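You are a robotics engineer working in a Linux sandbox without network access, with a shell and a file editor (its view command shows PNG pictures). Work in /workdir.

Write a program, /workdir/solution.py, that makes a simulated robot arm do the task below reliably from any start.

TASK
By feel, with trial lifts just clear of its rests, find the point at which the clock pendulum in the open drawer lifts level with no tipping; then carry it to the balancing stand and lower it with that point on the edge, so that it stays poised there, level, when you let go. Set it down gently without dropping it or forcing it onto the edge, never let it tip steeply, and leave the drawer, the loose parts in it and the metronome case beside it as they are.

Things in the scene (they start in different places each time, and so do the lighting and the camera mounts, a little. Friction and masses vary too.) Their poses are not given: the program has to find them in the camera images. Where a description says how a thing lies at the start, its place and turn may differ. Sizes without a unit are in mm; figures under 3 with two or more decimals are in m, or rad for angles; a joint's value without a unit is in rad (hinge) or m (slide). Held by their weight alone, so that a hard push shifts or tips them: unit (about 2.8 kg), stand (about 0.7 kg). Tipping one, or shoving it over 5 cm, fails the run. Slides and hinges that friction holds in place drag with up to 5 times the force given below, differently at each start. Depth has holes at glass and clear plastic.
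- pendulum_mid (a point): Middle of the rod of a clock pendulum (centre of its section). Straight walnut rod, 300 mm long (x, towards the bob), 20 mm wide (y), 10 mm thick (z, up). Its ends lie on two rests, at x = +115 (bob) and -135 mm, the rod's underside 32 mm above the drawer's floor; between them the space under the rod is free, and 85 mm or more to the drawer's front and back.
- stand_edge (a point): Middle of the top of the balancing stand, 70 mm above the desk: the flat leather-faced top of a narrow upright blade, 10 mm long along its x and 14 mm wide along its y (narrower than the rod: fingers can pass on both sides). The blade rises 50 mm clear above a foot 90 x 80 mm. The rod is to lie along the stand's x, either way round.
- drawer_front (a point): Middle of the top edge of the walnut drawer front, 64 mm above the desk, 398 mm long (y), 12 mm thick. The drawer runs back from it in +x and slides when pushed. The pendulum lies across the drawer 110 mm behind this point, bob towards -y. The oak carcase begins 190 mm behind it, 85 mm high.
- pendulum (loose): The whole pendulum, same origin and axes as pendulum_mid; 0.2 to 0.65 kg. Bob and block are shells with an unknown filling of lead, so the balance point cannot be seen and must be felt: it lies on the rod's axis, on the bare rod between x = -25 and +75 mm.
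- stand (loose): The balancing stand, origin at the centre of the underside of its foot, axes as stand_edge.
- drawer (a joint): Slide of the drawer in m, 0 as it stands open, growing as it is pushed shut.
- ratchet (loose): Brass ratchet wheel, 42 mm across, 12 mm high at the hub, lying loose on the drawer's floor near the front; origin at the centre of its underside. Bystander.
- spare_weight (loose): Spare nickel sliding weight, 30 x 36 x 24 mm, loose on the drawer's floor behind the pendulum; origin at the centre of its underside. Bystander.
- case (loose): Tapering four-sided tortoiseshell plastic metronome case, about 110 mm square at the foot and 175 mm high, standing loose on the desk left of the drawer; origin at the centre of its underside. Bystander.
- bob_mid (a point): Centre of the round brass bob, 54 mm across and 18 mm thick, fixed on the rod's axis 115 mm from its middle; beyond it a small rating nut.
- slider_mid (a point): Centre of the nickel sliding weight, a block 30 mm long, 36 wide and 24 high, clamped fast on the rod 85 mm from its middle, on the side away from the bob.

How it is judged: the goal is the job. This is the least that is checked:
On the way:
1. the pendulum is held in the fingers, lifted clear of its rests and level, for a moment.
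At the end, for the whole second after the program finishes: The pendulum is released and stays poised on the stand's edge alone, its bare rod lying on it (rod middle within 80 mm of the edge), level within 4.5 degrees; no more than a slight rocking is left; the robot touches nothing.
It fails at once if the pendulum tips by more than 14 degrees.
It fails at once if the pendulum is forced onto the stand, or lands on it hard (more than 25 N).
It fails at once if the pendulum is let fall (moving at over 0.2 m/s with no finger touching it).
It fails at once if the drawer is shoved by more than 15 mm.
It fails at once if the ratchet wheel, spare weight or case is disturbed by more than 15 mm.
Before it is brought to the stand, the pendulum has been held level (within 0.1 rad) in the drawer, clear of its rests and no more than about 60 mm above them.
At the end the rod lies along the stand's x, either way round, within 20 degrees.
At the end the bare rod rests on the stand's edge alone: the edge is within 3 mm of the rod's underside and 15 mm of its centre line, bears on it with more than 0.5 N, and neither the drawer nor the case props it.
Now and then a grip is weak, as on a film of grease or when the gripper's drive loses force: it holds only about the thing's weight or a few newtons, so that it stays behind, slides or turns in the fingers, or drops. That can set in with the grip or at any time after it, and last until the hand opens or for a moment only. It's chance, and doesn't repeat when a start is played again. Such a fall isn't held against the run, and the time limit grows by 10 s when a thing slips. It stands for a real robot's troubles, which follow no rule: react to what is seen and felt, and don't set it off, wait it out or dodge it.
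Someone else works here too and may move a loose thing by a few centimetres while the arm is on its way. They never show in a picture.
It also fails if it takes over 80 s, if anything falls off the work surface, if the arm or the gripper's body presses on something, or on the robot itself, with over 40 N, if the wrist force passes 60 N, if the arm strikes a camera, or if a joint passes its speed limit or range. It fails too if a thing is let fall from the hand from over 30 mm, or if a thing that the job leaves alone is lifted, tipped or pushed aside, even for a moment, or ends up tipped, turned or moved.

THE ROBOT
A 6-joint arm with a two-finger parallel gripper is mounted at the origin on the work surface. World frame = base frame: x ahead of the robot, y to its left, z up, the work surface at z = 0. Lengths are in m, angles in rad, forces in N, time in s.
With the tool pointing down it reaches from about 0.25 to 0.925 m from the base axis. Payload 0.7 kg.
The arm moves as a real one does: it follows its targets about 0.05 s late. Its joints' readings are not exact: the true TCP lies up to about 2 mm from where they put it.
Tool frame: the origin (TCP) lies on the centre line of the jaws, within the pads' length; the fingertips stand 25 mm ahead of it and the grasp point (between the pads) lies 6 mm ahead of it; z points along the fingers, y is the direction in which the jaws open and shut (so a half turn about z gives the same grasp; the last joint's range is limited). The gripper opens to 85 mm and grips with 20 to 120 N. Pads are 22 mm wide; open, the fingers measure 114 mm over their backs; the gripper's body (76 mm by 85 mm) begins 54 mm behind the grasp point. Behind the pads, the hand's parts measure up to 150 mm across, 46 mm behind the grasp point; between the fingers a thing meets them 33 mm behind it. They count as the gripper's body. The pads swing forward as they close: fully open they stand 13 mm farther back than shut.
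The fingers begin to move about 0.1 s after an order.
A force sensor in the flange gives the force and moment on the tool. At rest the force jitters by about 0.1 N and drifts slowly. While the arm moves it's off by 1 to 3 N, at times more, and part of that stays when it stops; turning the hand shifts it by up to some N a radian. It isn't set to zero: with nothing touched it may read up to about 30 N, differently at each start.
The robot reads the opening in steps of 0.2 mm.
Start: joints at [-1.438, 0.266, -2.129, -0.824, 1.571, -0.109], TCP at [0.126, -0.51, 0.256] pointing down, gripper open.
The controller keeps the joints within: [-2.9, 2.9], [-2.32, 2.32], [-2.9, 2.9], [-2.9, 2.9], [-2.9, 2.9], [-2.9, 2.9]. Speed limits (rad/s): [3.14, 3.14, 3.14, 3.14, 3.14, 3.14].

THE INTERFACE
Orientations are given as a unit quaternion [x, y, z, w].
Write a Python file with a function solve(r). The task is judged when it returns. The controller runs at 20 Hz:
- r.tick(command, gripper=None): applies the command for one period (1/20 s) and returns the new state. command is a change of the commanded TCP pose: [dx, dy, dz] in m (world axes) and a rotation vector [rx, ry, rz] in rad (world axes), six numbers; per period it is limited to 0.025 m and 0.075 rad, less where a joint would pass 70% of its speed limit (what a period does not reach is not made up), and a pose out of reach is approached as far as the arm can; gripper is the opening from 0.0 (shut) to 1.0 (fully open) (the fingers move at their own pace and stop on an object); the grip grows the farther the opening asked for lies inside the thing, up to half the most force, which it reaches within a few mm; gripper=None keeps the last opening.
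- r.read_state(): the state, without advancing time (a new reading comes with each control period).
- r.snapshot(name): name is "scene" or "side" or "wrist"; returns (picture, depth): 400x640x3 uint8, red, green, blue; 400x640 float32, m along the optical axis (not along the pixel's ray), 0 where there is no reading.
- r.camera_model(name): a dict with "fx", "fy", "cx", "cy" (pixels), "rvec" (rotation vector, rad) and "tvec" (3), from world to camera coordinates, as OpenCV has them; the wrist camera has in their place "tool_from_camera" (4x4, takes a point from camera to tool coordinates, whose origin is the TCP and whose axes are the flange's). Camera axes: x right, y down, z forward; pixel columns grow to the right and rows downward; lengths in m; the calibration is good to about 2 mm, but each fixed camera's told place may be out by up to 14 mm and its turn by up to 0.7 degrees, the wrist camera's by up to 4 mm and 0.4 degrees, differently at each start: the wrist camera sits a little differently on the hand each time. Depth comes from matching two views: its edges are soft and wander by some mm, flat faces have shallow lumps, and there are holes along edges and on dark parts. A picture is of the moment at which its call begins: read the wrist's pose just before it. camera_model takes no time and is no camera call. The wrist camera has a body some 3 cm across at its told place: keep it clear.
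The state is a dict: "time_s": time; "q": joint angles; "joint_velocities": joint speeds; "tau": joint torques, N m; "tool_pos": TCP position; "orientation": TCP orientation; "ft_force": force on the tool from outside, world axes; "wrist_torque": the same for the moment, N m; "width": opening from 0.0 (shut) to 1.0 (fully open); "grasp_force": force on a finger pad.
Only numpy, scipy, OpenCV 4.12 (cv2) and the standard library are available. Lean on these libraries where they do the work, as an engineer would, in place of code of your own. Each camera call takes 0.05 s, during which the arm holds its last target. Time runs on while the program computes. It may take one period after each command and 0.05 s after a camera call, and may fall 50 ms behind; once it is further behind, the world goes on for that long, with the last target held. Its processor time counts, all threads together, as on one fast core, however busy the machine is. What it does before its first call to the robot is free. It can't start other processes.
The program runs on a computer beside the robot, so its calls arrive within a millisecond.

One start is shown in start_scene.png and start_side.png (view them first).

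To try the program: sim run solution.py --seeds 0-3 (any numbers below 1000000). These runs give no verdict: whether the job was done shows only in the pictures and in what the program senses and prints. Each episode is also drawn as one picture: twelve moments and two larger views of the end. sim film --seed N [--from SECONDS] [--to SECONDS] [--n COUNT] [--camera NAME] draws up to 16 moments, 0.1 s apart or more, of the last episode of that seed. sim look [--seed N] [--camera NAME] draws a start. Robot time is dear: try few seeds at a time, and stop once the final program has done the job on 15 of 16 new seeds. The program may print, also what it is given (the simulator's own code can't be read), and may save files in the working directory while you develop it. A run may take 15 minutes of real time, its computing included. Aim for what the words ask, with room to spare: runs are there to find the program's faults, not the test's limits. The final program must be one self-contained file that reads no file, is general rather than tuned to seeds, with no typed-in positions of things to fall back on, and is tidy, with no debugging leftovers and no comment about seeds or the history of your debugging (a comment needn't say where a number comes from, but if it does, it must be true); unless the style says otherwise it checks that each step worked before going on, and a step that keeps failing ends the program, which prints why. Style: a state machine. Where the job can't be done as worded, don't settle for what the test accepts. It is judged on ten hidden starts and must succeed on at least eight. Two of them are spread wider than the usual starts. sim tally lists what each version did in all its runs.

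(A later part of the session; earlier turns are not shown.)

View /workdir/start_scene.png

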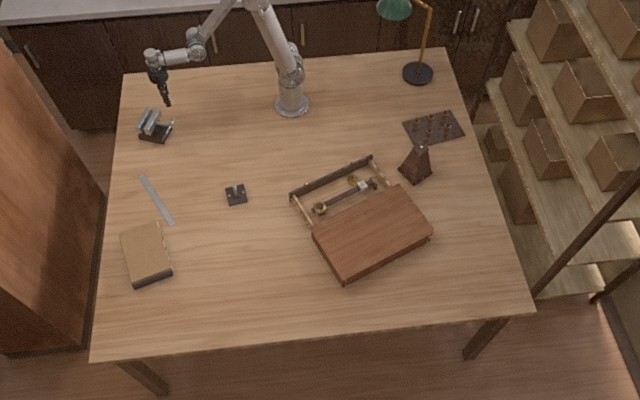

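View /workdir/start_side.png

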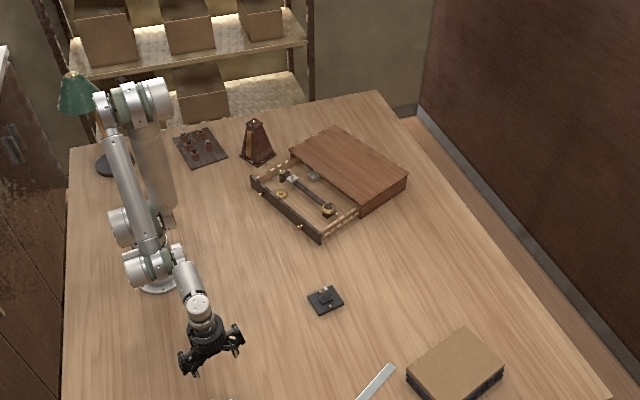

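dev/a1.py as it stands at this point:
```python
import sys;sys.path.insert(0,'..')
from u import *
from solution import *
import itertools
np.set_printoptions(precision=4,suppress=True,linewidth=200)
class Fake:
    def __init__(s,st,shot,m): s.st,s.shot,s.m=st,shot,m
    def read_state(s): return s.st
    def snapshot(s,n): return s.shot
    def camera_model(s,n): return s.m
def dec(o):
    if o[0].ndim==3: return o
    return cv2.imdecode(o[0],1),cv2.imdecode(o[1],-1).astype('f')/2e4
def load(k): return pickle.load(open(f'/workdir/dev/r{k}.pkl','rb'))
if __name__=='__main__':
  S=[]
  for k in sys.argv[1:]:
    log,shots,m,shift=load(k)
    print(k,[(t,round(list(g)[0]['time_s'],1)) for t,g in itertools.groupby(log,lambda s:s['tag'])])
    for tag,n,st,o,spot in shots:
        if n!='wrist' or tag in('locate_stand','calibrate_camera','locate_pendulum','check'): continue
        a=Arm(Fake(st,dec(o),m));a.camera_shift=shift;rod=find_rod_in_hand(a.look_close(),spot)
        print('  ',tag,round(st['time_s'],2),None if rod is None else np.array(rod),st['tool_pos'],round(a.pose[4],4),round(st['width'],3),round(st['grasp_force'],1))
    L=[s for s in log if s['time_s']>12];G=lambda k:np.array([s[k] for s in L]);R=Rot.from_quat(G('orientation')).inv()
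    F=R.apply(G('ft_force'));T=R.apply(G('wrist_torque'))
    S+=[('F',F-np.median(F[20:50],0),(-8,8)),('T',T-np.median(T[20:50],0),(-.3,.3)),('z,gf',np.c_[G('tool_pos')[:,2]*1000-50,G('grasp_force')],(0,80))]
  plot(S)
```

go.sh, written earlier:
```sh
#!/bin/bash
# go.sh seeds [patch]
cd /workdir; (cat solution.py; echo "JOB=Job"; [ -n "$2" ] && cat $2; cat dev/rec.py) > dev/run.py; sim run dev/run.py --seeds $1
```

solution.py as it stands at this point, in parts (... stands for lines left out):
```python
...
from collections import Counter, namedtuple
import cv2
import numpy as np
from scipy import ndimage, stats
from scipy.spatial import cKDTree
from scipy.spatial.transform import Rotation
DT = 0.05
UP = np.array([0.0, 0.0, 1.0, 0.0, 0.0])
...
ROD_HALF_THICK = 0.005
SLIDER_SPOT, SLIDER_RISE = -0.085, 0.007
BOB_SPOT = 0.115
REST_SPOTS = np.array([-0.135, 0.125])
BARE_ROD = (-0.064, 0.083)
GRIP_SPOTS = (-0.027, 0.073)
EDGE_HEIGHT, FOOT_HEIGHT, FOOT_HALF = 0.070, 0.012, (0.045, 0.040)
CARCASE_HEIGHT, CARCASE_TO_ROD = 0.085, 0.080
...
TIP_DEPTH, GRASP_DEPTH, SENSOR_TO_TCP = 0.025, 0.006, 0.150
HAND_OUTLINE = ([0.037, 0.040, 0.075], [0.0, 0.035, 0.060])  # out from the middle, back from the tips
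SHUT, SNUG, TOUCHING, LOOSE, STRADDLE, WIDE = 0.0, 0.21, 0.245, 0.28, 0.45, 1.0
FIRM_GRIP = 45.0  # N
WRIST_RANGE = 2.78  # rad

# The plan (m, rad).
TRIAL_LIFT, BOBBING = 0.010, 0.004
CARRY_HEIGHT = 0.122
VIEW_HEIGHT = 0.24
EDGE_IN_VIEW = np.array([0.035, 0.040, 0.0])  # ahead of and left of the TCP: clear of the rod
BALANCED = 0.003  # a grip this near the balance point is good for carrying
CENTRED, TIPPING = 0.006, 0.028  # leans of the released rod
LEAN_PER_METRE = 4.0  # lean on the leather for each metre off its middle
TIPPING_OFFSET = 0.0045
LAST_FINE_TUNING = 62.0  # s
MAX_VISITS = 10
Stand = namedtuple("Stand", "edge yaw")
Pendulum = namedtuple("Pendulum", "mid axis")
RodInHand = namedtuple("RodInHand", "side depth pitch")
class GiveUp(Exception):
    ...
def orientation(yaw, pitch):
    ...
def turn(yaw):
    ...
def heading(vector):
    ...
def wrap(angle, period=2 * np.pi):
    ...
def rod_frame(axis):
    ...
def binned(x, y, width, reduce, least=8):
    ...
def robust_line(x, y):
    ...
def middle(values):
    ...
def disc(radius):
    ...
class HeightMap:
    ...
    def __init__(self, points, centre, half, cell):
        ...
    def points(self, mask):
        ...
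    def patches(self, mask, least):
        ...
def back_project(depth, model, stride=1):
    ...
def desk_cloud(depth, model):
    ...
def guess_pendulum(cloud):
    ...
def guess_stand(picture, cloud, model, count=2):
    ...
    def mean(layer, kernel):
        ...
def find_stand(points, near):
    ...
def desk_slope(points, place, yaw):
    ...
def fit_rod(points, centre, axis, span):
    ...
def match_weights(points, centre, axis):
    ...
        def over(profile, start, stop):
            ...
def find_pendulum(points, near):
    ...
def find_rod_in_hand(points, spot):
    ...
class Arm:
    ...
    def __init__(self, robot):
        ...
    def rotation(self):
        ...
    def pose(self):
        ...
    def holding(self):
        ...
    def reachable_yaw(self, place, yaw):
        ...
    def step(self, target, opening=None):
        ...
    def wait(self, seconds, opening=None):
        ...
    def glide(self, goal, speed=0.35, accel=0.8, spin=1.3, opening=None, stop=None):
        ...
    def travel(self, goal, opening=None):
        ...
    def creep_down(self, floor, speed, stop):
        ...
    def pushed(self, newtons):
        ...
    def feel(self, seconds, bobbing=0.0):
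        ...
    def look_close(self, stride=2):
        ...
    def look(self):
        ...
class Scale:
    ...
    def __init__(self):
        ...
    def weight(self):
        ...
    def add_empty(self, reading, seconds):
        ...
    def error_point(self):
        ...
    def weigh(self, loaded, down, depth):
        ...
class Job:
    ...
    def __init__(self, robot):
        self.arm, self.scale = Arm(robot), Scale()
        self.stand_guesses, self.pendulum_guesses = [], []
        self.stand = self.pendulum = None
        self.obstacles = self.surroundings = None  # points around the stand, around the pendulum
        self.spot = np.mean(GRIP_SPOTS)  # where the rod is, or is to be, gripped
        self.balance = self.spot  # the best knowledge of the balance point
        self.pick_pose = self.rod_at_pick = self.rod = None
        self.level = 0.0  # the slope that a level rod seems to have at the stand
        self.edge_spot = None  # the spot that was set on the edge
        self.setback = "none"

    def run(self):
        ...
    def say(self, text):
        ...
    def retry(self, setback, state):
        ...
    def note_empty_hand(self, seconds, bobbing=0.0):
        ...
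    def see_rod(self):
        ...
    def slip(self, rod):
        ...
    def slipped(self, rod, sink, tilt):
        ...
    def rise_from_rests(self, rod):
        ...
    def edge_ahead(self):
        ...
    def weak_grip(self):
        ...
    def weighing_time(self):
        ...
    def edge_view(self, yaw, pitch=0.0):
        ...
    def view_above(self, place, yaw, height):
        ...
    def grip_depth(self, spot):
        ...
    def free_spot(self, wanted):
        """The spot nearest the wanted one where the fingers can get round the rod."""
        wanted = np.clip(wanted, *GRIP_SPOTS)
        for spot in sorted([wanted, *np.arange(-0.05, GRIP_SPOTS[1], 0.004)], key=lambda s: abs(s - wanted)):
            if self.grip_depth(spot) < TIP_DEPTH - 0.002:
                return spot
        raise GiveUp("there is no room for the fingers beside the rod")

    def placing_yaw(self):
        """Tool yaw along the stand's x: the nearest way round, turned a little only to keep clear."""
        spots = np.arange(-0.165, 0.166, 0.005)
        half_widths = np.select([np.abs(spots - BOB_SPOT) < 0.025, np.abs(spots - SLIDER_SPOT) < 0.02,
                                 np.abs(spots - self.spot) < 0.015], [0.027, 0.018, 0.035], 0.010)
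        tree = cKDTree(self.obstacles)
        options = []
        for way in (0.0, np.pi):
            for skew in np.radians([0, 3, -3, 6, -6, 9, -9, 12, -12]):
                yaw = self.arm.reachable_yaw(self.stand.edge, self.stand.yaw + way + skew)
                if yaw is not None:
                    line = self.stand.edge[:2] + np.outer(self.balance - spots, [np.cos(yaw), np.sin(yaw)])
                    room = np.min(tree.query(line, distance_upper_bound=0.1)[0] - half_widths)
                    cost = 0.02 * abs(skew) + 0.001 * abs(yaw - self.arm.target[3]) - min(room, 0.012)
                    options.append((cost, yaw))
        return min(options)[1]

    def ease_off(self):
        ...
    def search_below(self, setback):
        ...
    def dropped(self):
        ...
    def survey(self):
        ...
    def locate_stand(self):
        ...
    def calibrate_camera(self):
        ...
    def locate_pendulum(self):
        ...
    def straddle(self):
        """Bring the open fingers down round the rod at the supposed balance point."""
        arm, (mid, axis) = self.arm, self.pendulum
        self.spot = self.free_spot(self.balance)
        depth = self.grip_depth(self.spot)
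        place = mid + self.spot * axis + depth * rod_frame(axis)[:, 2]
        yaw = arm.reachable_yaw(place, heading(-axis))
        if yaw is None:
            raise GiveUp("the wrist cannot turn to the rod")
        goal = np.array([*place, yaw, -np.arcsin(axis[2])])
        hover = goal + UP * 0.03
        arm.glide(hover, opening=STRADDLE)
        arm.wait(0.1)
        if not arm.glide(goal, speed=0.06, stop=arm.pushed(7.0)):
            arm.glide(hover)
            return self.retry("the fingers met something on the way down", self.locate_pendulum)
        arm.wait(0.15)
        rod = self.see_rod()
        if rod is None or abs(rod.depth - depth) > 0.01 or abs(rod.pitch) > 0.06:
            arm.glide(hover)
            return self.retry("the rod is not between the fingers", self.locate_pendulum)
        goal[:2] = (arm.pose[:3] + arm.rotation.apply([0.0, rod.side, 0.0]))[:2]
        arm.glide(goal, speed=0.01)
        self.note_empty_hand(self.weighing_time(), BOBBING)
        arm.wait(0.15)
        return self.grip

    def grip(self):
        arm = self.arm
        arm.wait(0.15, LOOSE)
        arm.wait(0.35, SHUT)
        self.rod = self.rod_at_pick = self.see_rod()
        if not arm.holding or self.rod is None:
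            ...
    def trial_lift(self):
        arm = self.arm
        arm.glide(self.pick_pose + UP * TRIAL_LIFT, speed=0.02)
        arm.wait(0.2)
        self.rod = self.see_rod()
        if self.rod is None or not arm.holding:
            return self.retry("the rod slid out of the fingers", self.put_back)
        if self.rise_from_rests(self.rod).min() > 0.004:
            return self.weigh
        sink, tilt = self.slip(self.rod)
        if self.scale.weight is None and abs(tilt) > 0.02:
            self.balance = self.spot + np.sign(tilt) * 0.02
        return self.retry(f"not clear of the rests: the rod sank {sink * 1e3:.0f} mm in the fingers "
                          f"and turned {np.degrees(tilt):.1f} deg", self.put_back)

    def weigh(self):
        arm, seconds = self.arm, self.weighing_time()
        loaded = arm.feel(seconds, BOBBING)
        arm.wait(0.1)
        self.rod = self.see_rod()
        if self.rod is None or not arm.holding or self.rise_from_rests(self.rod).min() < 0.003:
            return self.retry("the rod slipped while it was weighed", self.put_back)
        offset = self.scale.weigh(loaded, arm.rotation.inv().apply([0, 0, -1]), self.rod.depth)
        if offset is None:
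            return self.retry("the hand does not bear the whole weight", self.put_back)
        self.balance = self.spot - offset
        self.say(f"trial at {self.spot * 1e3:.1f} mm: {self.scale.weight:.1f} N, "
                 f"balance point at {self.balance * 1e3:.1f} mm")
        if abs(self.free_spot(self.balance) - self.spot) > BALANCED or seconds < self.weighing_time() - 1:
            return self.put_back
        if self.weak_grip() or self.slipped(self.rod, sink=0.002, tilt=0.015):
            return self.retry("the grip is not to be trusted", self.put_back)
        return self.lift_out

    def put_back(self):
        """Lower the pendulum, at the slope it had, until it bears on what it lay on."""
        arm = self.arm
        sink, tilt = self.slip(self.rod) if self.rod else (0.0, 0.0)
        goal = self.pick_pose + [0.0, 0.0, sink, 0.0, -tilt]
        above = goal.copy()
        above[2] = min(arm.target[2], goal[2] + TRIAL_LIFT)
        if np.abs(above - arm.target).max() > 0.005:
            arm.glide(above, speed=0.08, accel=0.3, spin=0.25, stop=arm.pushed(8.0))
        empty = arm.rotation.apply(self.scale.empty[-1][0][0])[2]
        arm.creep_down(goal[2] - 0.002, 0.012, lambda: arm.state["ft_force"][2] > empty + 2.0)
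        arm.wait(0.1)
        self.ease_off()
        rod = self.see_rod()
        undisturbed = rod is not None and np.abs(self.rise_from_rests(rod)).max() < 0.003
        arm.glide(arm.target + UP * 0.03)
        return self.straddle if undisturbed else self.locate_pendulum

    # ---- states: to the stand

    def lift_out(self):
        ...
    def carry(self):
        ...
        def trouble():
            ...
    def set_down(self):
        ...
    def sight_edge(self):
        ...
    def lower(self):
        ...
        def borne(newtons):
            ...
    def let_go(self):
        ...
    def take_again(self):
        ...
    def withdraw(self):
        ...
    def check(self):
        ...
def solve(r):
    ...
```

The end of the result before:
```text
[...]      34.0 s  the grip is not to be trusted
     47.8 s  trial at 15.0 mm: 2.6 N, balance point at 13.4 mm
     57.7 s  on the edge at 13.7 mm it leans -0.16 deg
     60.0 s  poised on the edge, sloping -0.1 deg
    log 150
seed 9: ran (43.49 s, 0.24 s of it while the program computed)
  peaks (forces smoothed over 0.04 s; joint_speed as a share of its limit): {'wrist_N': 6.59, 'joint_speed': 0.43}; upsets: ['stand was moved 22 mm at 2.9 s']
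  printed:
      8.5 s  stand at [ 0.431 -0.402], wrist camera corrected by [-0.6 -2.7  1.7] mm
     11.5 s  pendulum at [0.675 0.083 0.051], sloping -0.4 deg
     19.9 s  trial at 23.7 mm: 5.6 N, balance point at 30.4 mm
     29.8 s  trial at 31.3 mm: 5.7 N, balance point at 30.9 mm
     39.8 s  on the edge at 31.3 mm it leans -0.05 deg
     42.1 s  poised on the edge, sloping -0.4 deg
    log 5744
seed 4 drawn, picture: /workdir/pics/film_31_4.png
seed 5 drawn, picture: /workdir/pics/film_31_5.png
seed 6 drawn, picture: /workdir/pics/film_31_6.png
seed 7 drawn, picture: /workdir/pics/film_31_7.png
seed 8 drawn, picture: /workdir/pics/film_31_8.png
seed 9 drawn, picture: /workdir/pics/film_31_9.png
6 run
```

```bash
cd /workdir/dev; python3 a1.py 12857 150 3102 | grep -v let_go
```

View /workdir/dev/o.png

```text
   straddle 13.35 [-0.0002  0.0067 -0.0017] [0.6097 0.0826 0.0576] 0.0008 0.45 0.0
   grip 16.25 [-0.0009  0.0077 -0.0017] [0.6097 0.0822 0.0585] 0.0015 0.22 60.3
   trial_lift 17.4 [-0.0009  0.0077 -0.0006] [0.6089 0.0821 0.0686] 0.0009 0.22 59.4
   weigh 19.55 [-0.0009  0.0076 -0.0004] [0.61   0.0821 0.0708] 0.0015 0.22 59.4
   put_back 21.4 [-0.0005  0.0067 -0.0014] [0.6097 0.0826 0.0576] 0.0011 0.45 0.0
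   straddle 23.2 [-0.0006  0.0068 -0.0007] [0.6082 0.0749 0.0577] 0.0008 0.45 0.0
   grip 27.1 [-0.001   0.0077 -0.0024] [0.6079 0.0745 0.0585] 0.0011 0.22 60.6
   trial_lift 28.25 [-0.001   0.0077 -0.0025] [0.6073 0.0744 0.0688] 0.0006 0.22 59.6
   weigh 31.4 [-0.0011  0.0129 -0.0056] [0.6082 0.075  0.071 ] 0.0016 0.215 64.2
   put_back 32.85 [-0.0004  0.0112 -0.0013] [0.6078 0.075  0.0621] 0.0011 0.45 0.0
   straddle 34.6 [-0.0015  0.0072 -0.0021] [0.609  0.075  0.0581] 0.0013 0.45 0.0
   grip 38.5 [-0.001   0.0078 -0.001 ] [0.6077 0.0749 0.0585] 0.0011 0.22 60.7
   trial_lift 39.65 [-0.001   0.0077 -0.0031] [0.607  0.0749 0.0687] 0.0006 0.22 59.6
   weigh 42.8 [-0.001   0.0077 -0.003 ] [0.6081 0.075  0.071 ] 0.0017 0.22 59.6
   lift_out 44.0 [-0.001   0.0078 -0.0009] [0.6075 0.0754 0.1246] 0.0032 0.22 59.6
   carry 46.45 [-0.001   0.0078 -0.0018] [ 0.557  -0.2097  0.1245] 0.0013 0.22 59.6
   sight_edge 46.5 [-0.001   0.0078 -0.0014] [ 0.557  -0.2097  0.1245] 0.0012 0.22 59.6
   lower 50.7 [-0.0009  0.0077 -0.0026] [ 0.5902 -0.1688  0.0827] 0.0039 0.22 60.2
   straddle 13.87 [-0.001   0.0064 -0.0027] [0.6491 0.1204 0.0576] 0.0029 0.45 0.0
   grip 16.77 [-0.001   0.0074 -0.0037] [0.6484 0.1198 0.0586] 0.003 0.22 60.7
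   trial_lift 17.92 [-0.001   0.0075 -0.0041] [0.6481 0.1198 0.0689] 0.0031 0.22 60.0
   weigh 20.07 [-0.001   0.0075 -0.0036] [0.6486 0.1198 0.0714] 0.0027 0.22 60.0
   put_back 21.92 [-0.0005  0.0058 -0.0032] [0.6479 0.1202 0.057 ] 0.0026 0.45 0.0
   straddle 23.72 [-0.0024  0.007  -0.002 ] [0.6488 0.1283 0.0581] 0.0028 0.45 0.0
   grip 28.72 [-0.001   0.0073 -0.0032] [0.6466 0.1275 0.0584] 0.0028 0.22 60.6
   trial_lift 29.87 [-0.001   0.0073 -0.003 ] [0.6466 0.1275 0.0689] 0.0029 0.22 59.9
   weigh 34.02 [-0.0009  0.0103 -0.008 ] [0.6471 0.1279 0.0715] 0.0027 0.217 63.9
   put_back 35.67 [-0.0006  0.0087 -0.0025] [0.6468 0.128  0.0599] 0.0028 0.45 0.0
   straddle 37.42 [-0.0024  0.0068 -0.0037] [0.6485 0.1291 0.058 ] 0.0028 0.45 0.0
   grip 42.47 [-0.0009  0.0073 -0.0032] [0.6464 0.1283 0.0585] 0.0028 0.22 60.5
   trial_lift 43.62 [-0.001   0.0073 -0.0035] [0.646  0.1283 0.0689] 0.0029 0.22 59.8
   weigh 47.77 [-0.001   0.0074 -0.0027] [0.647  0.1284 0.0717] 0.0027 0.22 59.8
   lift_out 48.97 [-0.001   0.0073 -0.0039] [0.6462 0.1287 0.1243] 0.0026 0.22 59.8
   carry 52.62 [-0.001   0.0073 -0.0035] [ 0.4684 -0.428   0.1239] 0.0035 0.22 59.8
   sight_edge 52.67 [-0.0009  0.0074 -0.003 ] [ 0.4684 -0.428   0.1239] 0.0034 0.22 59.8
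   lower 56.72 [-0.001   0.0074 -0.0041] [ 0.5151 -0.4037  0.0826] 0.0057 0.22 60.1
   straddle 13.99 [-0.001   0.0051 -0.0021] [0.5715 0.0881 0.0566] -0.0001 0.45 0.0
   grip 16.89 [ 0.0001  0.006  -0.0029] [0.5709 0.0881 0.0574] 0.0009 0.22 60.7
   trial_lift 17.99 [ 0.0001  0.006  -0.0061] [0.5707 0.0881 0.0679] 0.0004 0.22 60.1
   weigh 20.14 [ 0.      0.0059 -0.0076] [0.571  0.088  0.0692] 0.001 0.22 60.1
   put_back 21.99 [ 0.0005  0.0045 -0.0011] [0.5705 0.0884 0.056 ] 0.0001 0.45 0.0
   straddle 23.94 [-0.0007  0.0056 -0.0032] [0.5824 0.1091 0.0571] 0.0009 0.45 0.0
   grip 27.84 [ 0.0001  0.0059 -0.0019] [0.582  0.1091 0.0574] 0.0011 0.22 60.5
   trial_lift 28.94 [ 0.0003  0.006  -0.0024] [0.5818 0.1091 0.0679] 0.0005 0.22 59.9
   weigh 32.09 [ 0.0001  0.0059 -0.0026] [0.5821 0.109  0.0695] 0.0011 0.22 59.9
   lift_out 33.29 [ 0.0002  0.0058 -0.0054] [0.5817 0.1094 0.1228] 0.0031 0.22 59.9
   carry 36.44 [ 0.0002  0.006  -0.0027] [ 0.5171 -0.4257  0.1224] 0.0057 0.22 59.9
   sight_edge 36.49 [ 0.0001  0.006  -0.0039] [ 0.5171 -0.4257  0.1224] 0.0057 0.22 59.9
   lower 40.54 [ 0.0001  0.006  -0.0031] [ 0.5626 -0.4006  0.0815] 0.0031 0.22 60.4
```

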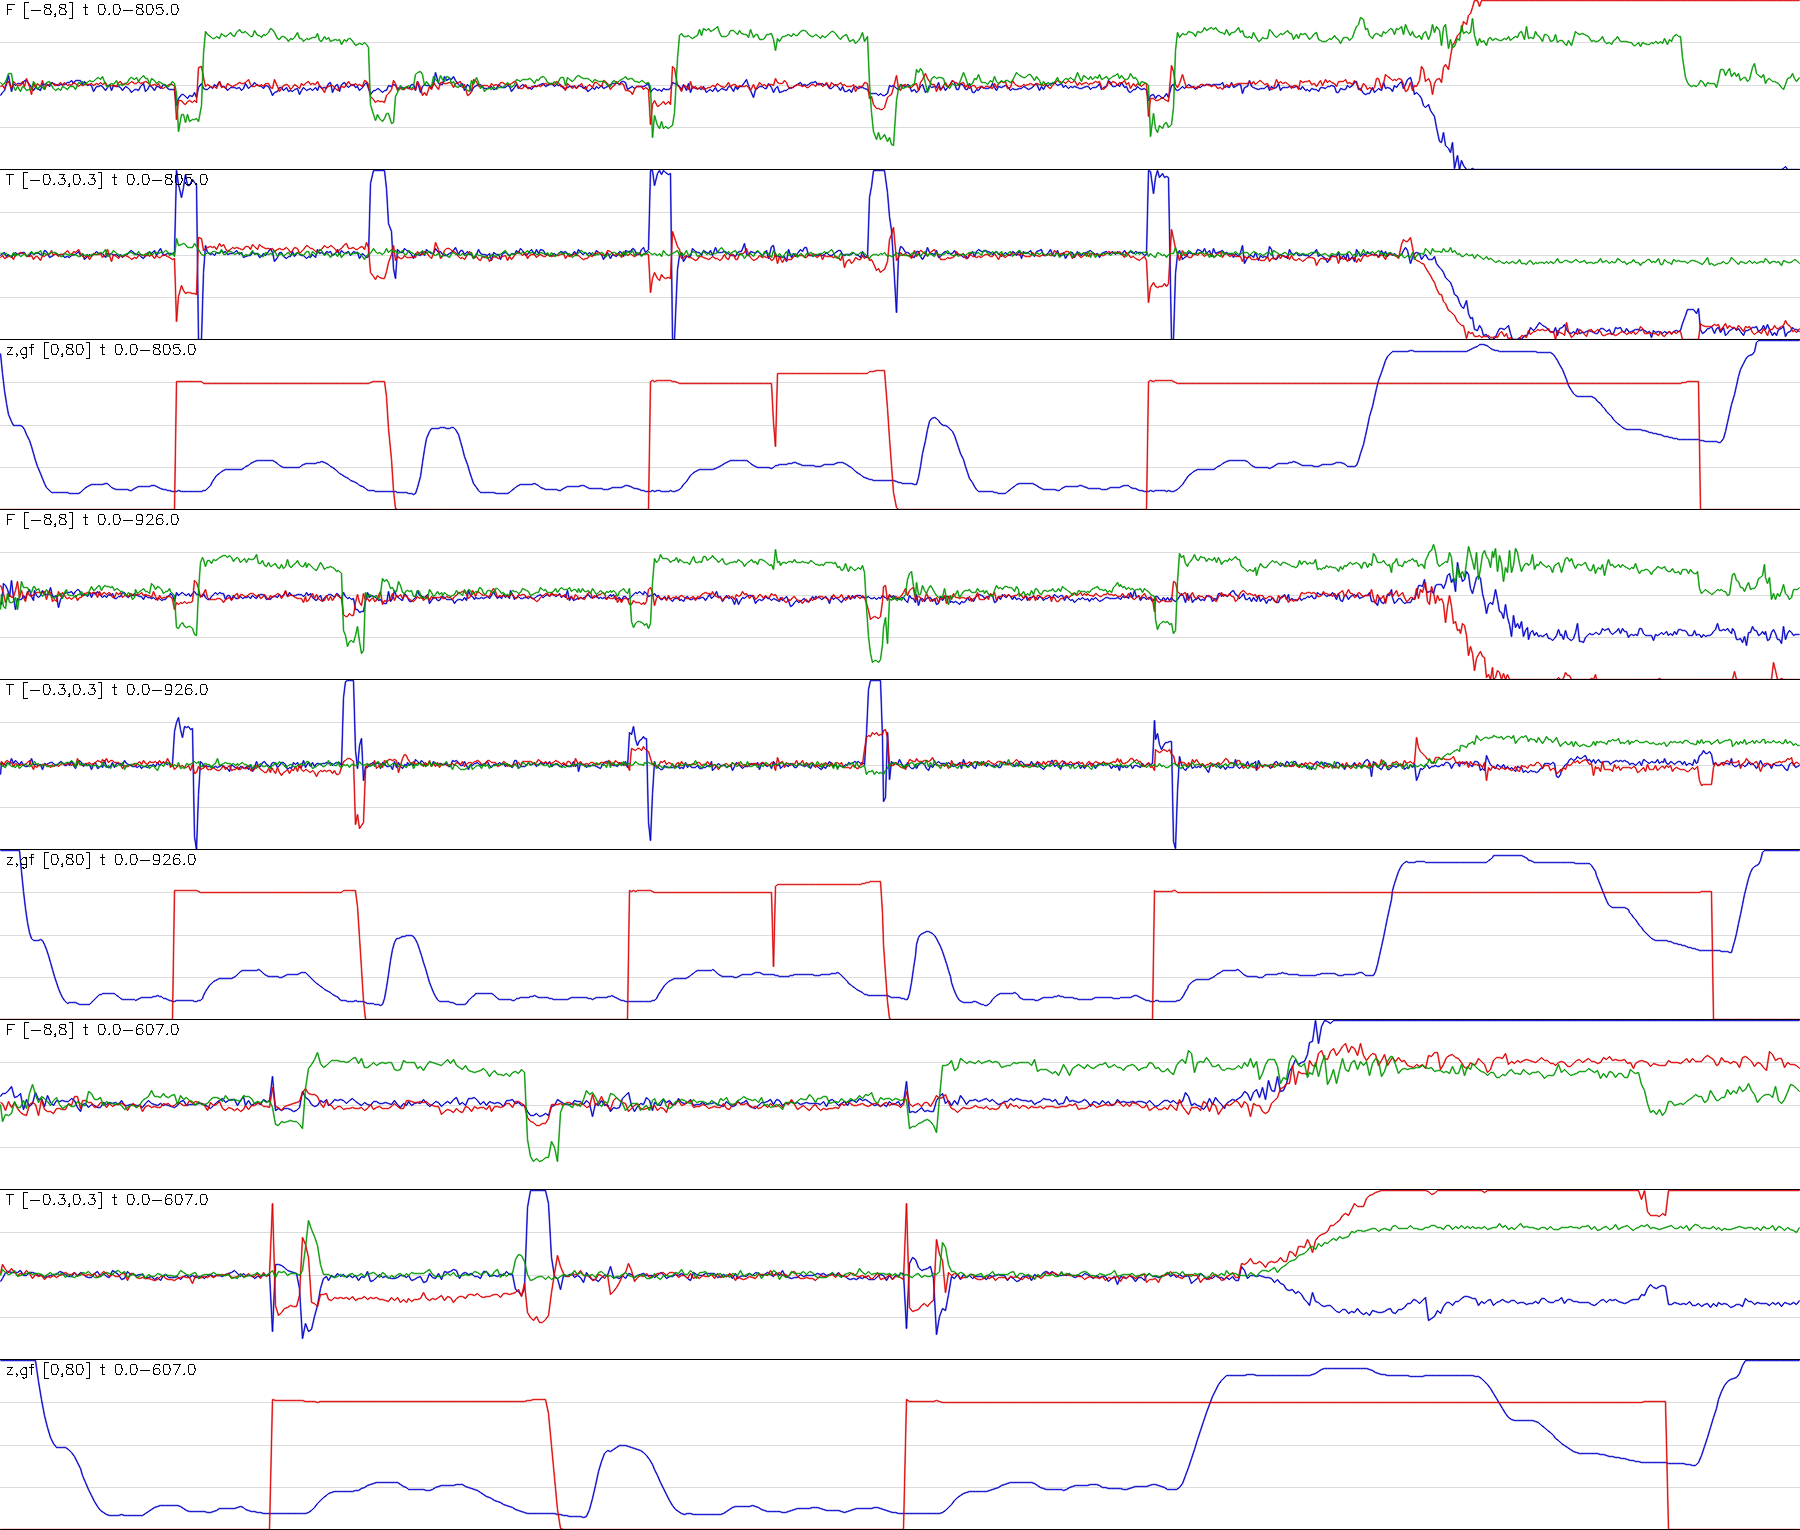

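```bash
cd /workdir; cat > dev/ed.py <<'E'
s=open('/workdir/solution.py').read()
def rep(a,b):
    global s
    assert s.count(a)==1,(s.count(a),a); s=s.replace(a,b)
def between(a,b,new):
    global s
    i=s.index(a);j=s.index(b,i);s=s[:i]+new+s[j:]
def save(): open('/workdir/solution.py','w').write(s)
E
cat > dev/ed2.py <<'E'
from ed import *
rep("TRIAL_LIFT, BOBBING = 0.010, 0.004","TRIAL_LIFT, BOBBING = 0.009, 0.006")
rep('''        self.pick_pose = self.rod_at_pick = self.rod = None
''','''        self.balance_found = False
        self.pick_pose = self.rod_at_pick = self.rod = None
''')
rep('''        arm.glide(goal, speed=0.01)
        self.note_empty_hand(self.weighing_time(), BOBBING)
        arm.wait(0.15)
        return self.grip
''','''        arm.glide(goal, speed=0.01)
        return self.tare

    def tare(self):
        if self.balance_found:
            self.note_empty_hand(0.2)
        else:
            self.note_empty_hand(self.weighing_time(), BOBBING)
        self.arm.wait(0.15)
        return self.grip
''')
rep('''        if self.rise_from_rests(self.rod).min() > 0.004:
            return self.weigh
''','''        if self.rise_from_rests(self.rod).min() > 0.003:
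            return self.judge_grip if self.balance_found else self.weigh
''')
between("        if abs(self.free_spot(self.balance) - self.spot) > BALANCED or","    def put_back",'''        self.balance_found = abs(offset) < 2 * BALANCED and seconds >= self.weighing_time() - 1
        return self.judge_grip

    def judge_grip(self):
        if not (self.balance_found and self.gripped_in_balance()):
            return self.put_back
        if self.weak_grip() or self.slipped(self.rod, sink=0.002, tilt=0.015):
            return self.retry("the rod has slipped in the fingers, or the grip is weak", self.put_back)
        return self.lift_out

''')
rep('''        undisturbed = rod is not None and np.abs(self.rise_from_rests(rod)).max() < 0.003
''','''        undisturbed = rod is not None and np.abs(self.rise_from_rests(rod)).max() < 0.003
        if undisturbed and self.gripped_in_balance():
            arm.glide(self.pick_pose, speed=0.02)
            arm.wait(0.2)
            return self.tare
''')
rep('''    def placing_yaw(self):''','''    def gripped_in_balance(self):
        return abs(self.free_spot(self.balance) - self.spot) < BALANCED

    def placing_yaw(self):''')
save()
E
cd dev; python3 ed2.py; cat > p_drop.py <<'E'
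class JOB(Job):
    done=False
    def carry(self):
        if self.done: return Job.carry(self)
        self.done=True;arm=self.arm;step=arm.step;n=[0]
        y0=arm.target[1];y1=self.stand.edge[1]
        frac=[.15,.3,.45,.6,.85,.97][int(abs(self.scale.empty[0][0][1][2])*1e7)%6] if FR is None else FR
        def st(t,o=None):
            if (y0-t[1])/(y0-y1+.04)>frac:
                n[0]+=1
                if n[0]==1: print('FORCED DROP',frac)
                if n[0]<4: o=.25
                elif n[0]==4: o=0.
            step(t,o)
        arm.step=st
        nx=Job.carry(self);del arm.step
        return nx
E
for p in "10 .15" "11 .35" "12 .6" "13 .93"; do set -- $p; (cat p_drop.py; echo FR=$2) > p.py; ./go.sh $1-$1 dev/p.py; done
```

```text
seed 10: ran (59.37 s, 0.27 s of it while the program computed)
  peaks (forces smoothed over 0.04 s; joint_speed as a share of its limit): {'wrist_N': 10.45, 'joint_speed': 0.43}
  printed:
      9.1 s  stand at [ 0.459 -0.191], wrist camera corrected by [ 1.9  1.5 -1.6] mm
     11.5 s  pendulum at [0.613 0.198 0.051], sloping -0.2 deg
     17.5 s  not clear of the rests: the rod sank 9 mm in the fingers and turned 0.1 deg
     23.1 s  not clear of the rests: the rod sank 2 mm in the fingers and turned 4.2 deg
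     33.1 s  trial at 43.9 mm: 4.1 N, balance point at 39.8 mm
    FORCED DROP 0.15
     41.9 s  the pendulum fell out of the fingers
     42.9 s  pendulum at [0.587 0.107 0.047], sloping 5.7 deg
     55.6 s  on the edge at 39.9 mm it leans -0.25 deg
     57.9 s  poised on the edge, sloping 0.1 deg
    log 3742
seed 10 drawn, picture: /workdir/pics/film_32_10.png
1 run
seed 11: ran (46.71 s, 0.26 s of it while the program computed)
  peaks (forces smoothed over 0.04 s; joint_speed as a share of its limit): {'wrist_N': 4.34, 'joint_speed': 0.42}
  printed:
      8.9 s  stand at [ 0.563 -0.411], wrist camera corrected by [ 3.2 -2.4 -2.1] mm
     11.6 s  pendulum at [0.549 0.053 0.051], sloping -0.1 deg
     19.9 s  trial at 23.6 mm: 4.2 N, balance point at 18.1 mm
    FORCED DROP 0.35
     29.1 s  the pendulum fell out of the fingers
     30.0 s  pendulum at [ 0.542 -0.18   0.043], sloping -14.4 deg
     43.0 s  on the edge at 18.5 mm it leans 0.07 deg
     45.3 s  poised on the edge, sloping -0.2 deg
    log 8462
seed 11 drawn, picture: /workdir/pics/film_33_11.png
1 run
seed 12: ran (52.83 s, 0.28 s of it while the program computed)
  peaks (forces smoothed over 0.04 s; joint_speed as a share of its limit): {'wrist_N': 5.76, 'joint_speed': 0.42}
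  printed:
      9.4 s  stand at [ 0.594 -0.207], wrist camera corrected by [-1.8 -0.6  2.7] mm
     11.5 s  pendulum at [0.587 0.112 0.051], sloping -0.2 deg
     19.7 s  trial at 23.7 mm: 3.8 N, balance point at -13.2 mm
     31.9 s  trial at -13.2 mm: 3.9 N, balance point at -13.2 mm
    FORCED DROP 0.6
     35.8 s  the pendulum fell out of the fingers
     36.7 s  pendulum at [ 0.544 -0.154  0.011], sloping -1.0 deg
     49.2 s  on the edge at -12.7 mm it leans 0.09 deg
     51.4 s  poised on the edge, sloping -0.4 deg
    log 4398
seed 12 drawn, picture: /workdir/pics/film_34_12.png
1 run
seed 13: ran (68.78 s, 0.12 s of it while the program computed)
  peaks (forces smoothed over 0.04 s; joint_speed as a share of its limit): {'wrist_N': 7.58, 'joint_speed': 0.42}; upsets: ['stand was moved 32 mm at 1.6 s']
  printed:
      8.4 s  stand at [ 0.461 -0.415], wrist camera corrected by [-0.4 -3.7  2.5] mm
     11.3 s  pendulum at [0.653 0.074 0.052], sloping -0.4 deg
     19.6 s  trial at 23.8 mm: 5.5 N, balance point at 23.5 mm
    FORCED DROP 0.93
     24.5 s  the pendulum fell out of the fingers
     25.5 s  pendulum at [ 0.465 -0.469  0.012], sloping -1.3 deg
     29.9 s  not clear of the rests: the rod sank 3 mm in the fingers and turned -2.8 deg
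     34.0 s  the rod slid out of the fingers
     38.0 s  the rod has slipped in the fingers, or the grip is weak
     42.4 s  the rod has slipped in the fingers, or the grip is weak
     46.8 s  the rod has slipped in the fingers, or the grip is weak
     51.2 s  not clear of the rests: the rod sank -0 mm in the fingers and turned -2.1 deg
     55.7 s  not clear of the rests: the rod sank 0 mm in the fingers and turned -2.5 deg
     60.2 s  not clear of the rests: the rod sank 0 mm in the fingers and turned -3.4 deg
     64.8 s  not clear of the rests: the rod sank 0 mm in the fingers and turned -3.4 deg
     67.5 s  giving up: tare keeps failing (last setback: not clear of the rests: the rod sank 0 mm in the fingers and turned -3.4 deg)
    log 2660
seed 13 drawn, picture: /workdir/pics/film_35_13.png
1 run
```

View /workdir/pics/film_35_13.png

```bash
cd /workdir/dev; python3 a1.py 2660 4398 8462| grep -v let_go
```

View /workdir/dev/o.png

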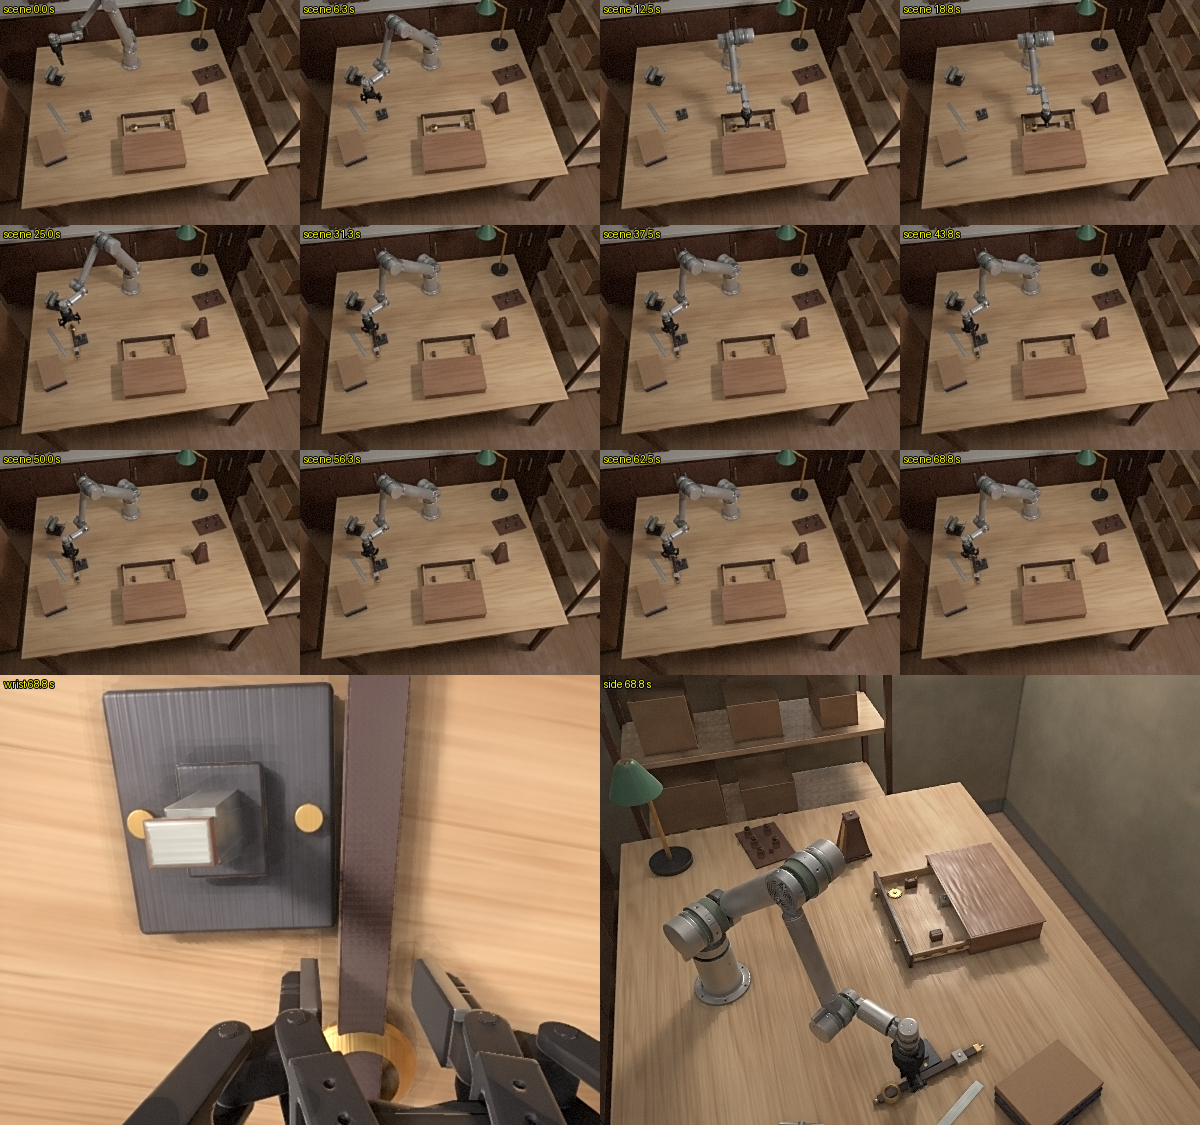

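```text
2660 [('survey', 0.3), ('locate_stand', 0.6), ('calibrate_camera', 2.4), ('locate_pendulum', 8.5), ('straddle', 11.4), ('tare', 13.8), ('grip', 15.9), ('trial_lift', 16.5), ('weigh', 17.5), ('lift_out', 19.7), ('carry', 20.9), ('locate_pendulum', 24.6), ('straddle', 25.6), ('tare', 28.1), ('grip', 28.4), ('trial_lift', 29.0), ('put_back', 30.0), ('tare', 32.2), ('grip', 32.5), ('trial_lift', 33.1), ('put_back', 34.1), ('tare', 36.1), ('grip', 36.5), ('trial_lift', 37.0), ('put_back', 38.1), ('tare', 40.5), ('grip', 40.9), ('trial_lift', 41.4), ('put_back', 42.5), ('tare', 44.9), ('grip', 45.3), ('trial_lift', 45.8), ('put_back', 46.9), ('tare', 49.4), ('grip', 49.7), ('trial_lift', 50.3), ('put_back', 51.3), ('tare', 53.8), ('grip', 54.2), ('trial_lift', 54.7), ('put_back', 55.8), ('tare', 58.4), ('grip', 58.7), ('trial_lift', 59.3), ('put_back', 60.3), ('tare', 63.0), ('grip', 63.3), ('trial_lift', 63.9), ('put_back', 64.9)]
   straddle 13.43 [-0.0014  0.0066 -0.0026] [0.6519 0.0507 0.0574] 0.007 0.45 0.0
   grip 16.38 [-0.0012  0.0075 -0.0025] [0.6508 0.0502 0.0581] 0.0072 0.22 60.4
   trial_lift 17.43 [-0.0011  0.0075 -0.003 ] [0.6502 0.0503 0.0673] 0.0072 0.22 59.3
   weigh 19.57 [-0.0011  0.0076 -0.0013] [0.6505 0.0502 0.0684] 0.007 0.22 59.3
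   lift_out 20.82 [-0.0012  0.0075 -0.0027] [0.6506 0.0505 0.1245] 0.0013 0.22 59.3
   straddle 27.73 [ 0.0002  0.021  -0.0016] [ 0.4068 -0.4776  0.0309] 0.0219 0.45 0.0
   grip 28.88 [-0.0009  0.0218 -0.0029] [ 0.4068 -0.4784  0.0317] 0.0238 0.21 61.7
   trial_lift 29.88 [-0.0011  0.0245 -0.0515] [ 0.4067 -0.4784  0.0415] 0.024 0.207 58.7
   put_back 31.43 [-0.0002  0.0271 -0.051 ] [ 0.4066 -0.4777  0.037 ] 0.072 0.45 0.0
   grip 32.98 [-0.0011  0.0223 -0.0037] [ 0.4071 -0.4784  0.0322] 0.0236 0.21 61.5
   trial_lift 33.98 [-0.0014  0.0318 -0.0103] [ 0.4072 -0.4786  0.0422] 0.0239 0.0 0.0
   put_back 35.23 [-0.0003  0.0299 -0.0098] [ 0.4072 -0.4776  0.0398] 0.0304 0.45 0.0
   grip 36.92 [-0.0013  0.0229 -0.0039] [ 0.4066 -0.4787  0.0328] 0.0234 0.21 61.2
   trial_lift 37.98 [-0.0014  0.023  -0.0215] [ 0.4074 -0.4785  0.0426] 0.0234 0.21 60.5
   put_back 40.02 [-0.0008  0.0214 -0.0204] [ 0.4069 -0.478   0.0312] 0.0414 0.45 0.0
   grip 41.33 [-0.0012  0.0238 -0.0026] [ 0.407  -0.4783  0.0337] 0.0237 0.207 60.1
   trial_lift 42.38 [-0.0012  0.0238 -0.0253] [ 0.407  -0.4784  0.0434] 0.0235 0.207 59.6
   put_back 44.42 [-0.0008  0.0223 -0.0261] [ 0.4069 -0.478   0.0322] 0.0465 0.45 0.0
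   grip 45.73 [-0.0011  0.0248 -0.0021] [ 0.407  -0.4783  0.0346] 0.0237 0.207 59.4
   trial_lift 46.77 [-0.0011  0.0248 -0.0307] [ 0.407  -0.4783  0.0443] 0.0235 0.207 58.8
   put_back 48.88 [-0.0004  0.023  -0.0316] [ 0.4068 -0.4778  0.0328] 0.0527 0.45 0.0
   grip 50.17 [-0.0009  0.0257 -0.0028] [ 0.4071 -0.4784  0.0355] 0.0238 0.204 58.7
   trial_lift 51.23 [-0.001   0.0257 -0.0386] [ 0.4069 -0.4782  0.0452] 0.0234 0.204 58.7
   put_back 53.33 [-0.0003  0.0241 -0.039 ] [ 0.4069 -0.4779  0.0339] 0.0597 0.45 0.0
   grip 54.62 [-0.001   0.0266 -0.0039] [ 0.4071 -0.4783  0.0365] 0.0237 0.202 58.6
   trial_lift 55.67 [-0.0009  0.0267 -0.0476] [ 0.4069 -0.4782  0.0461] 0.0233 0.202 58.8
   put_back 57.83 [-0.0003  0.025  -0.0467] [ 0.4068 -0.4778  0.0348] 0.0674 0.45 0.0
   grip 59.17 [-0.001   0.0277 -0.0035] [ 0.4071 -0.4784  0.0375] 0.0239 0.197 58.6
   trial_lift 60.23 [-0.001   0.0278 -0.0631] [ 0.4069 -0.4781  0.0471] 0.0233 0.194 58.7
   put_back 62.42 [-0.0005  0.026  -0.0636] [ 0.4068 -0.4778  0.0358] 0.0834 0.45 0.0
   grip 63.77 [-0.001   0.0286 -0.004 ] [ 0.4072 -0.4785  0.0385] 0.024 0.186 58.6
   trial_lift 64.83 [-0.001   0.0289 -0.0627] [ 0.4069 -0.4781  0.0481] 0.0235 0.184 58.7
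   put_back 66.97 [-0.001   0.028  -0.0629] [ 0.4069 -0.4781  0.0377] 0.0827 0.45 0.0
   straddle 13.63 [ 0.      0.0063 -0.0025] [0.588  0.0885 0.0573] 0.0029 0.45 0.0
   grip 16.53 [-0.0002  0.007  -0.0023] [0.588  0.088  0.0579] 0.003 0.22 60.1
   trial_lift 17.58 [-0.0002  0.0071 -0.0111] [0.5878 0.088  0.0672] 0.0029 0.22 59.3
   weigh 19.73 [-0.0002  0.0071 -0.0097] [0.5883 0.088  0.0682] 0.0029 0.22 59.3
   put_back 21.73 [ 0.      0.0059 -0.0106] [0.5887 0.088  0.0568] 0.0109 0.45 0.0
   straddle 23.78 [ 0.0002  0.0068 -0.0022] [0.5872 0.1255 0.0578] 0.003 0.45 0.0
   grip 27.68 [-0.0004  0.0072 -0.0053] [0.5876 0.125  0.0581] 0.0028 0.22 60.3
   trial_lift 28.73 [-0.0003  0.0072 -0.0035] [0.5876 0.125  0.0676] 0.0027 0.22 59.5
   weigh 31.88 [-0.0003  0.0072 -0.0048] [0.5877 0.125  0.0684] 0.003 0.22 59.5
   lift_out 33.13 [-0.0003  0.0073 -0.0033] [0.5873 0.1253 0.124 ] 0.0043 0.22 59.5
   straddle 38.88 [0.001  0.021  0.0019] [ 0.5175 -0.1636  0.0315] 0.0156 0.45 0.0
   grip 40.03 [-0.0004  0.0221 -0.0029] [ 0.5187 -0.1651  0.0325] 0.0197 0.21 61.7
   trial_lift 41.03 [-0.0003  0.022  -0.0152] [ 0.518  -0.1648  0.0421] 0.0186 0.21 61.0
   lift_out 42.73 [-0.0003  0.022  -0.0134] [ 0.5178 -0.1652  0.1387] 0.0154 0.21 61.0
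   carry 44.03 [-0.0003  0.0221 -0.0134] [ 0.5616 -0.2499  0.1387] 0.0136 0.21 61.0
   sight_edge 44.08 [-0.0003  0.0221 -0.0144] [ 0.5616 -0.2499  0.1387] 0.0136 0.21 61.0
   lower 48.23 [-0.0003  0.022  -0.0046] [ 0.5534 -0.21    0.0967] 0.0166 0.21 61.3
   straddle 13.65 [-0.0015  0.0055 -0.0022] [0.5498 0.0295 0.0571] 0.0025 0.45 0.0
   grip 16.65 [-0.0006  0.0062 -0.0024] [0.5485 0.0291 0.0578] 0.0026 0.22 60.8
   trial_lift 17.7 [-0.0007  0.0064 -0.0027] [0.5483 0.0291 0.0673] 0.0027 0.22 59.9
   weigh 19.85 [-0.0007  0.0063 -0.0039] [0.5484 0.0291 0.0678] 0.0027 0.22 59.9
   put_back 21.6 [-0.0001  0.0054 -0.0019] [0.5483 0.0291 0.057 ] 0.0024 0.45 0.0
   straddle 23.35 [-0.0026  0.0058 -0.0032] [0.5505 0.0344 0.0575] 0.0024 0.45 0.0
   grip 24.55 [-0.0007  0.0053 -0.0029] [0.5476 0.0345 0.0571] 0.0025 0.22 59.7
   trial_lift 25.55 [-0.0007  0.0053 -0.0037] [0.5475 0.0345 0.0665] 0.0025 0.22 59.5
   lift_out 26.75 [-0.0007  0.0053 -0.0039] [0.548  0.034  0.1222] 0.0036 0.22 59.5
   straddle 32.15 [-0.0011  0.0052 -0.0036] [ 0.532  -0.197   0.0435] 0.2515 0.45 0.0
   grip 33.4 [-0.0004  0.0055 -0.002 ] [ 0.5309 -0.1969  0.0439] 0.2513 0.22 58.6
   trial_lift 34.4 [-0.0005  0.0055 -0.0026] [ 0.5309 -0.1969  0.0536] 0.2513 0.22 58.6
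   lift_out 36.15 [-0.0006  0.0055 -0.0035] [ 0.5311 -0.1967  0.1222] 0.0024 0.22 58.6
   carry 38.1 [-0.0005  0.0056 -0.0018] [ 0.5296 -0.4518  0.1231] 0.004 0.22 58.6
   sight_edge 38.15 [-0.0005  0.0056 -0.0031] [ 0.5295 -0.4518  0.123 ] 0.0038 0.22 58.6
   lower 42.05 [-0.0005  0.0055 -0.004 ] [ 0.5625 -0.4104  0.0818] 0.004 0.22 58.9
```

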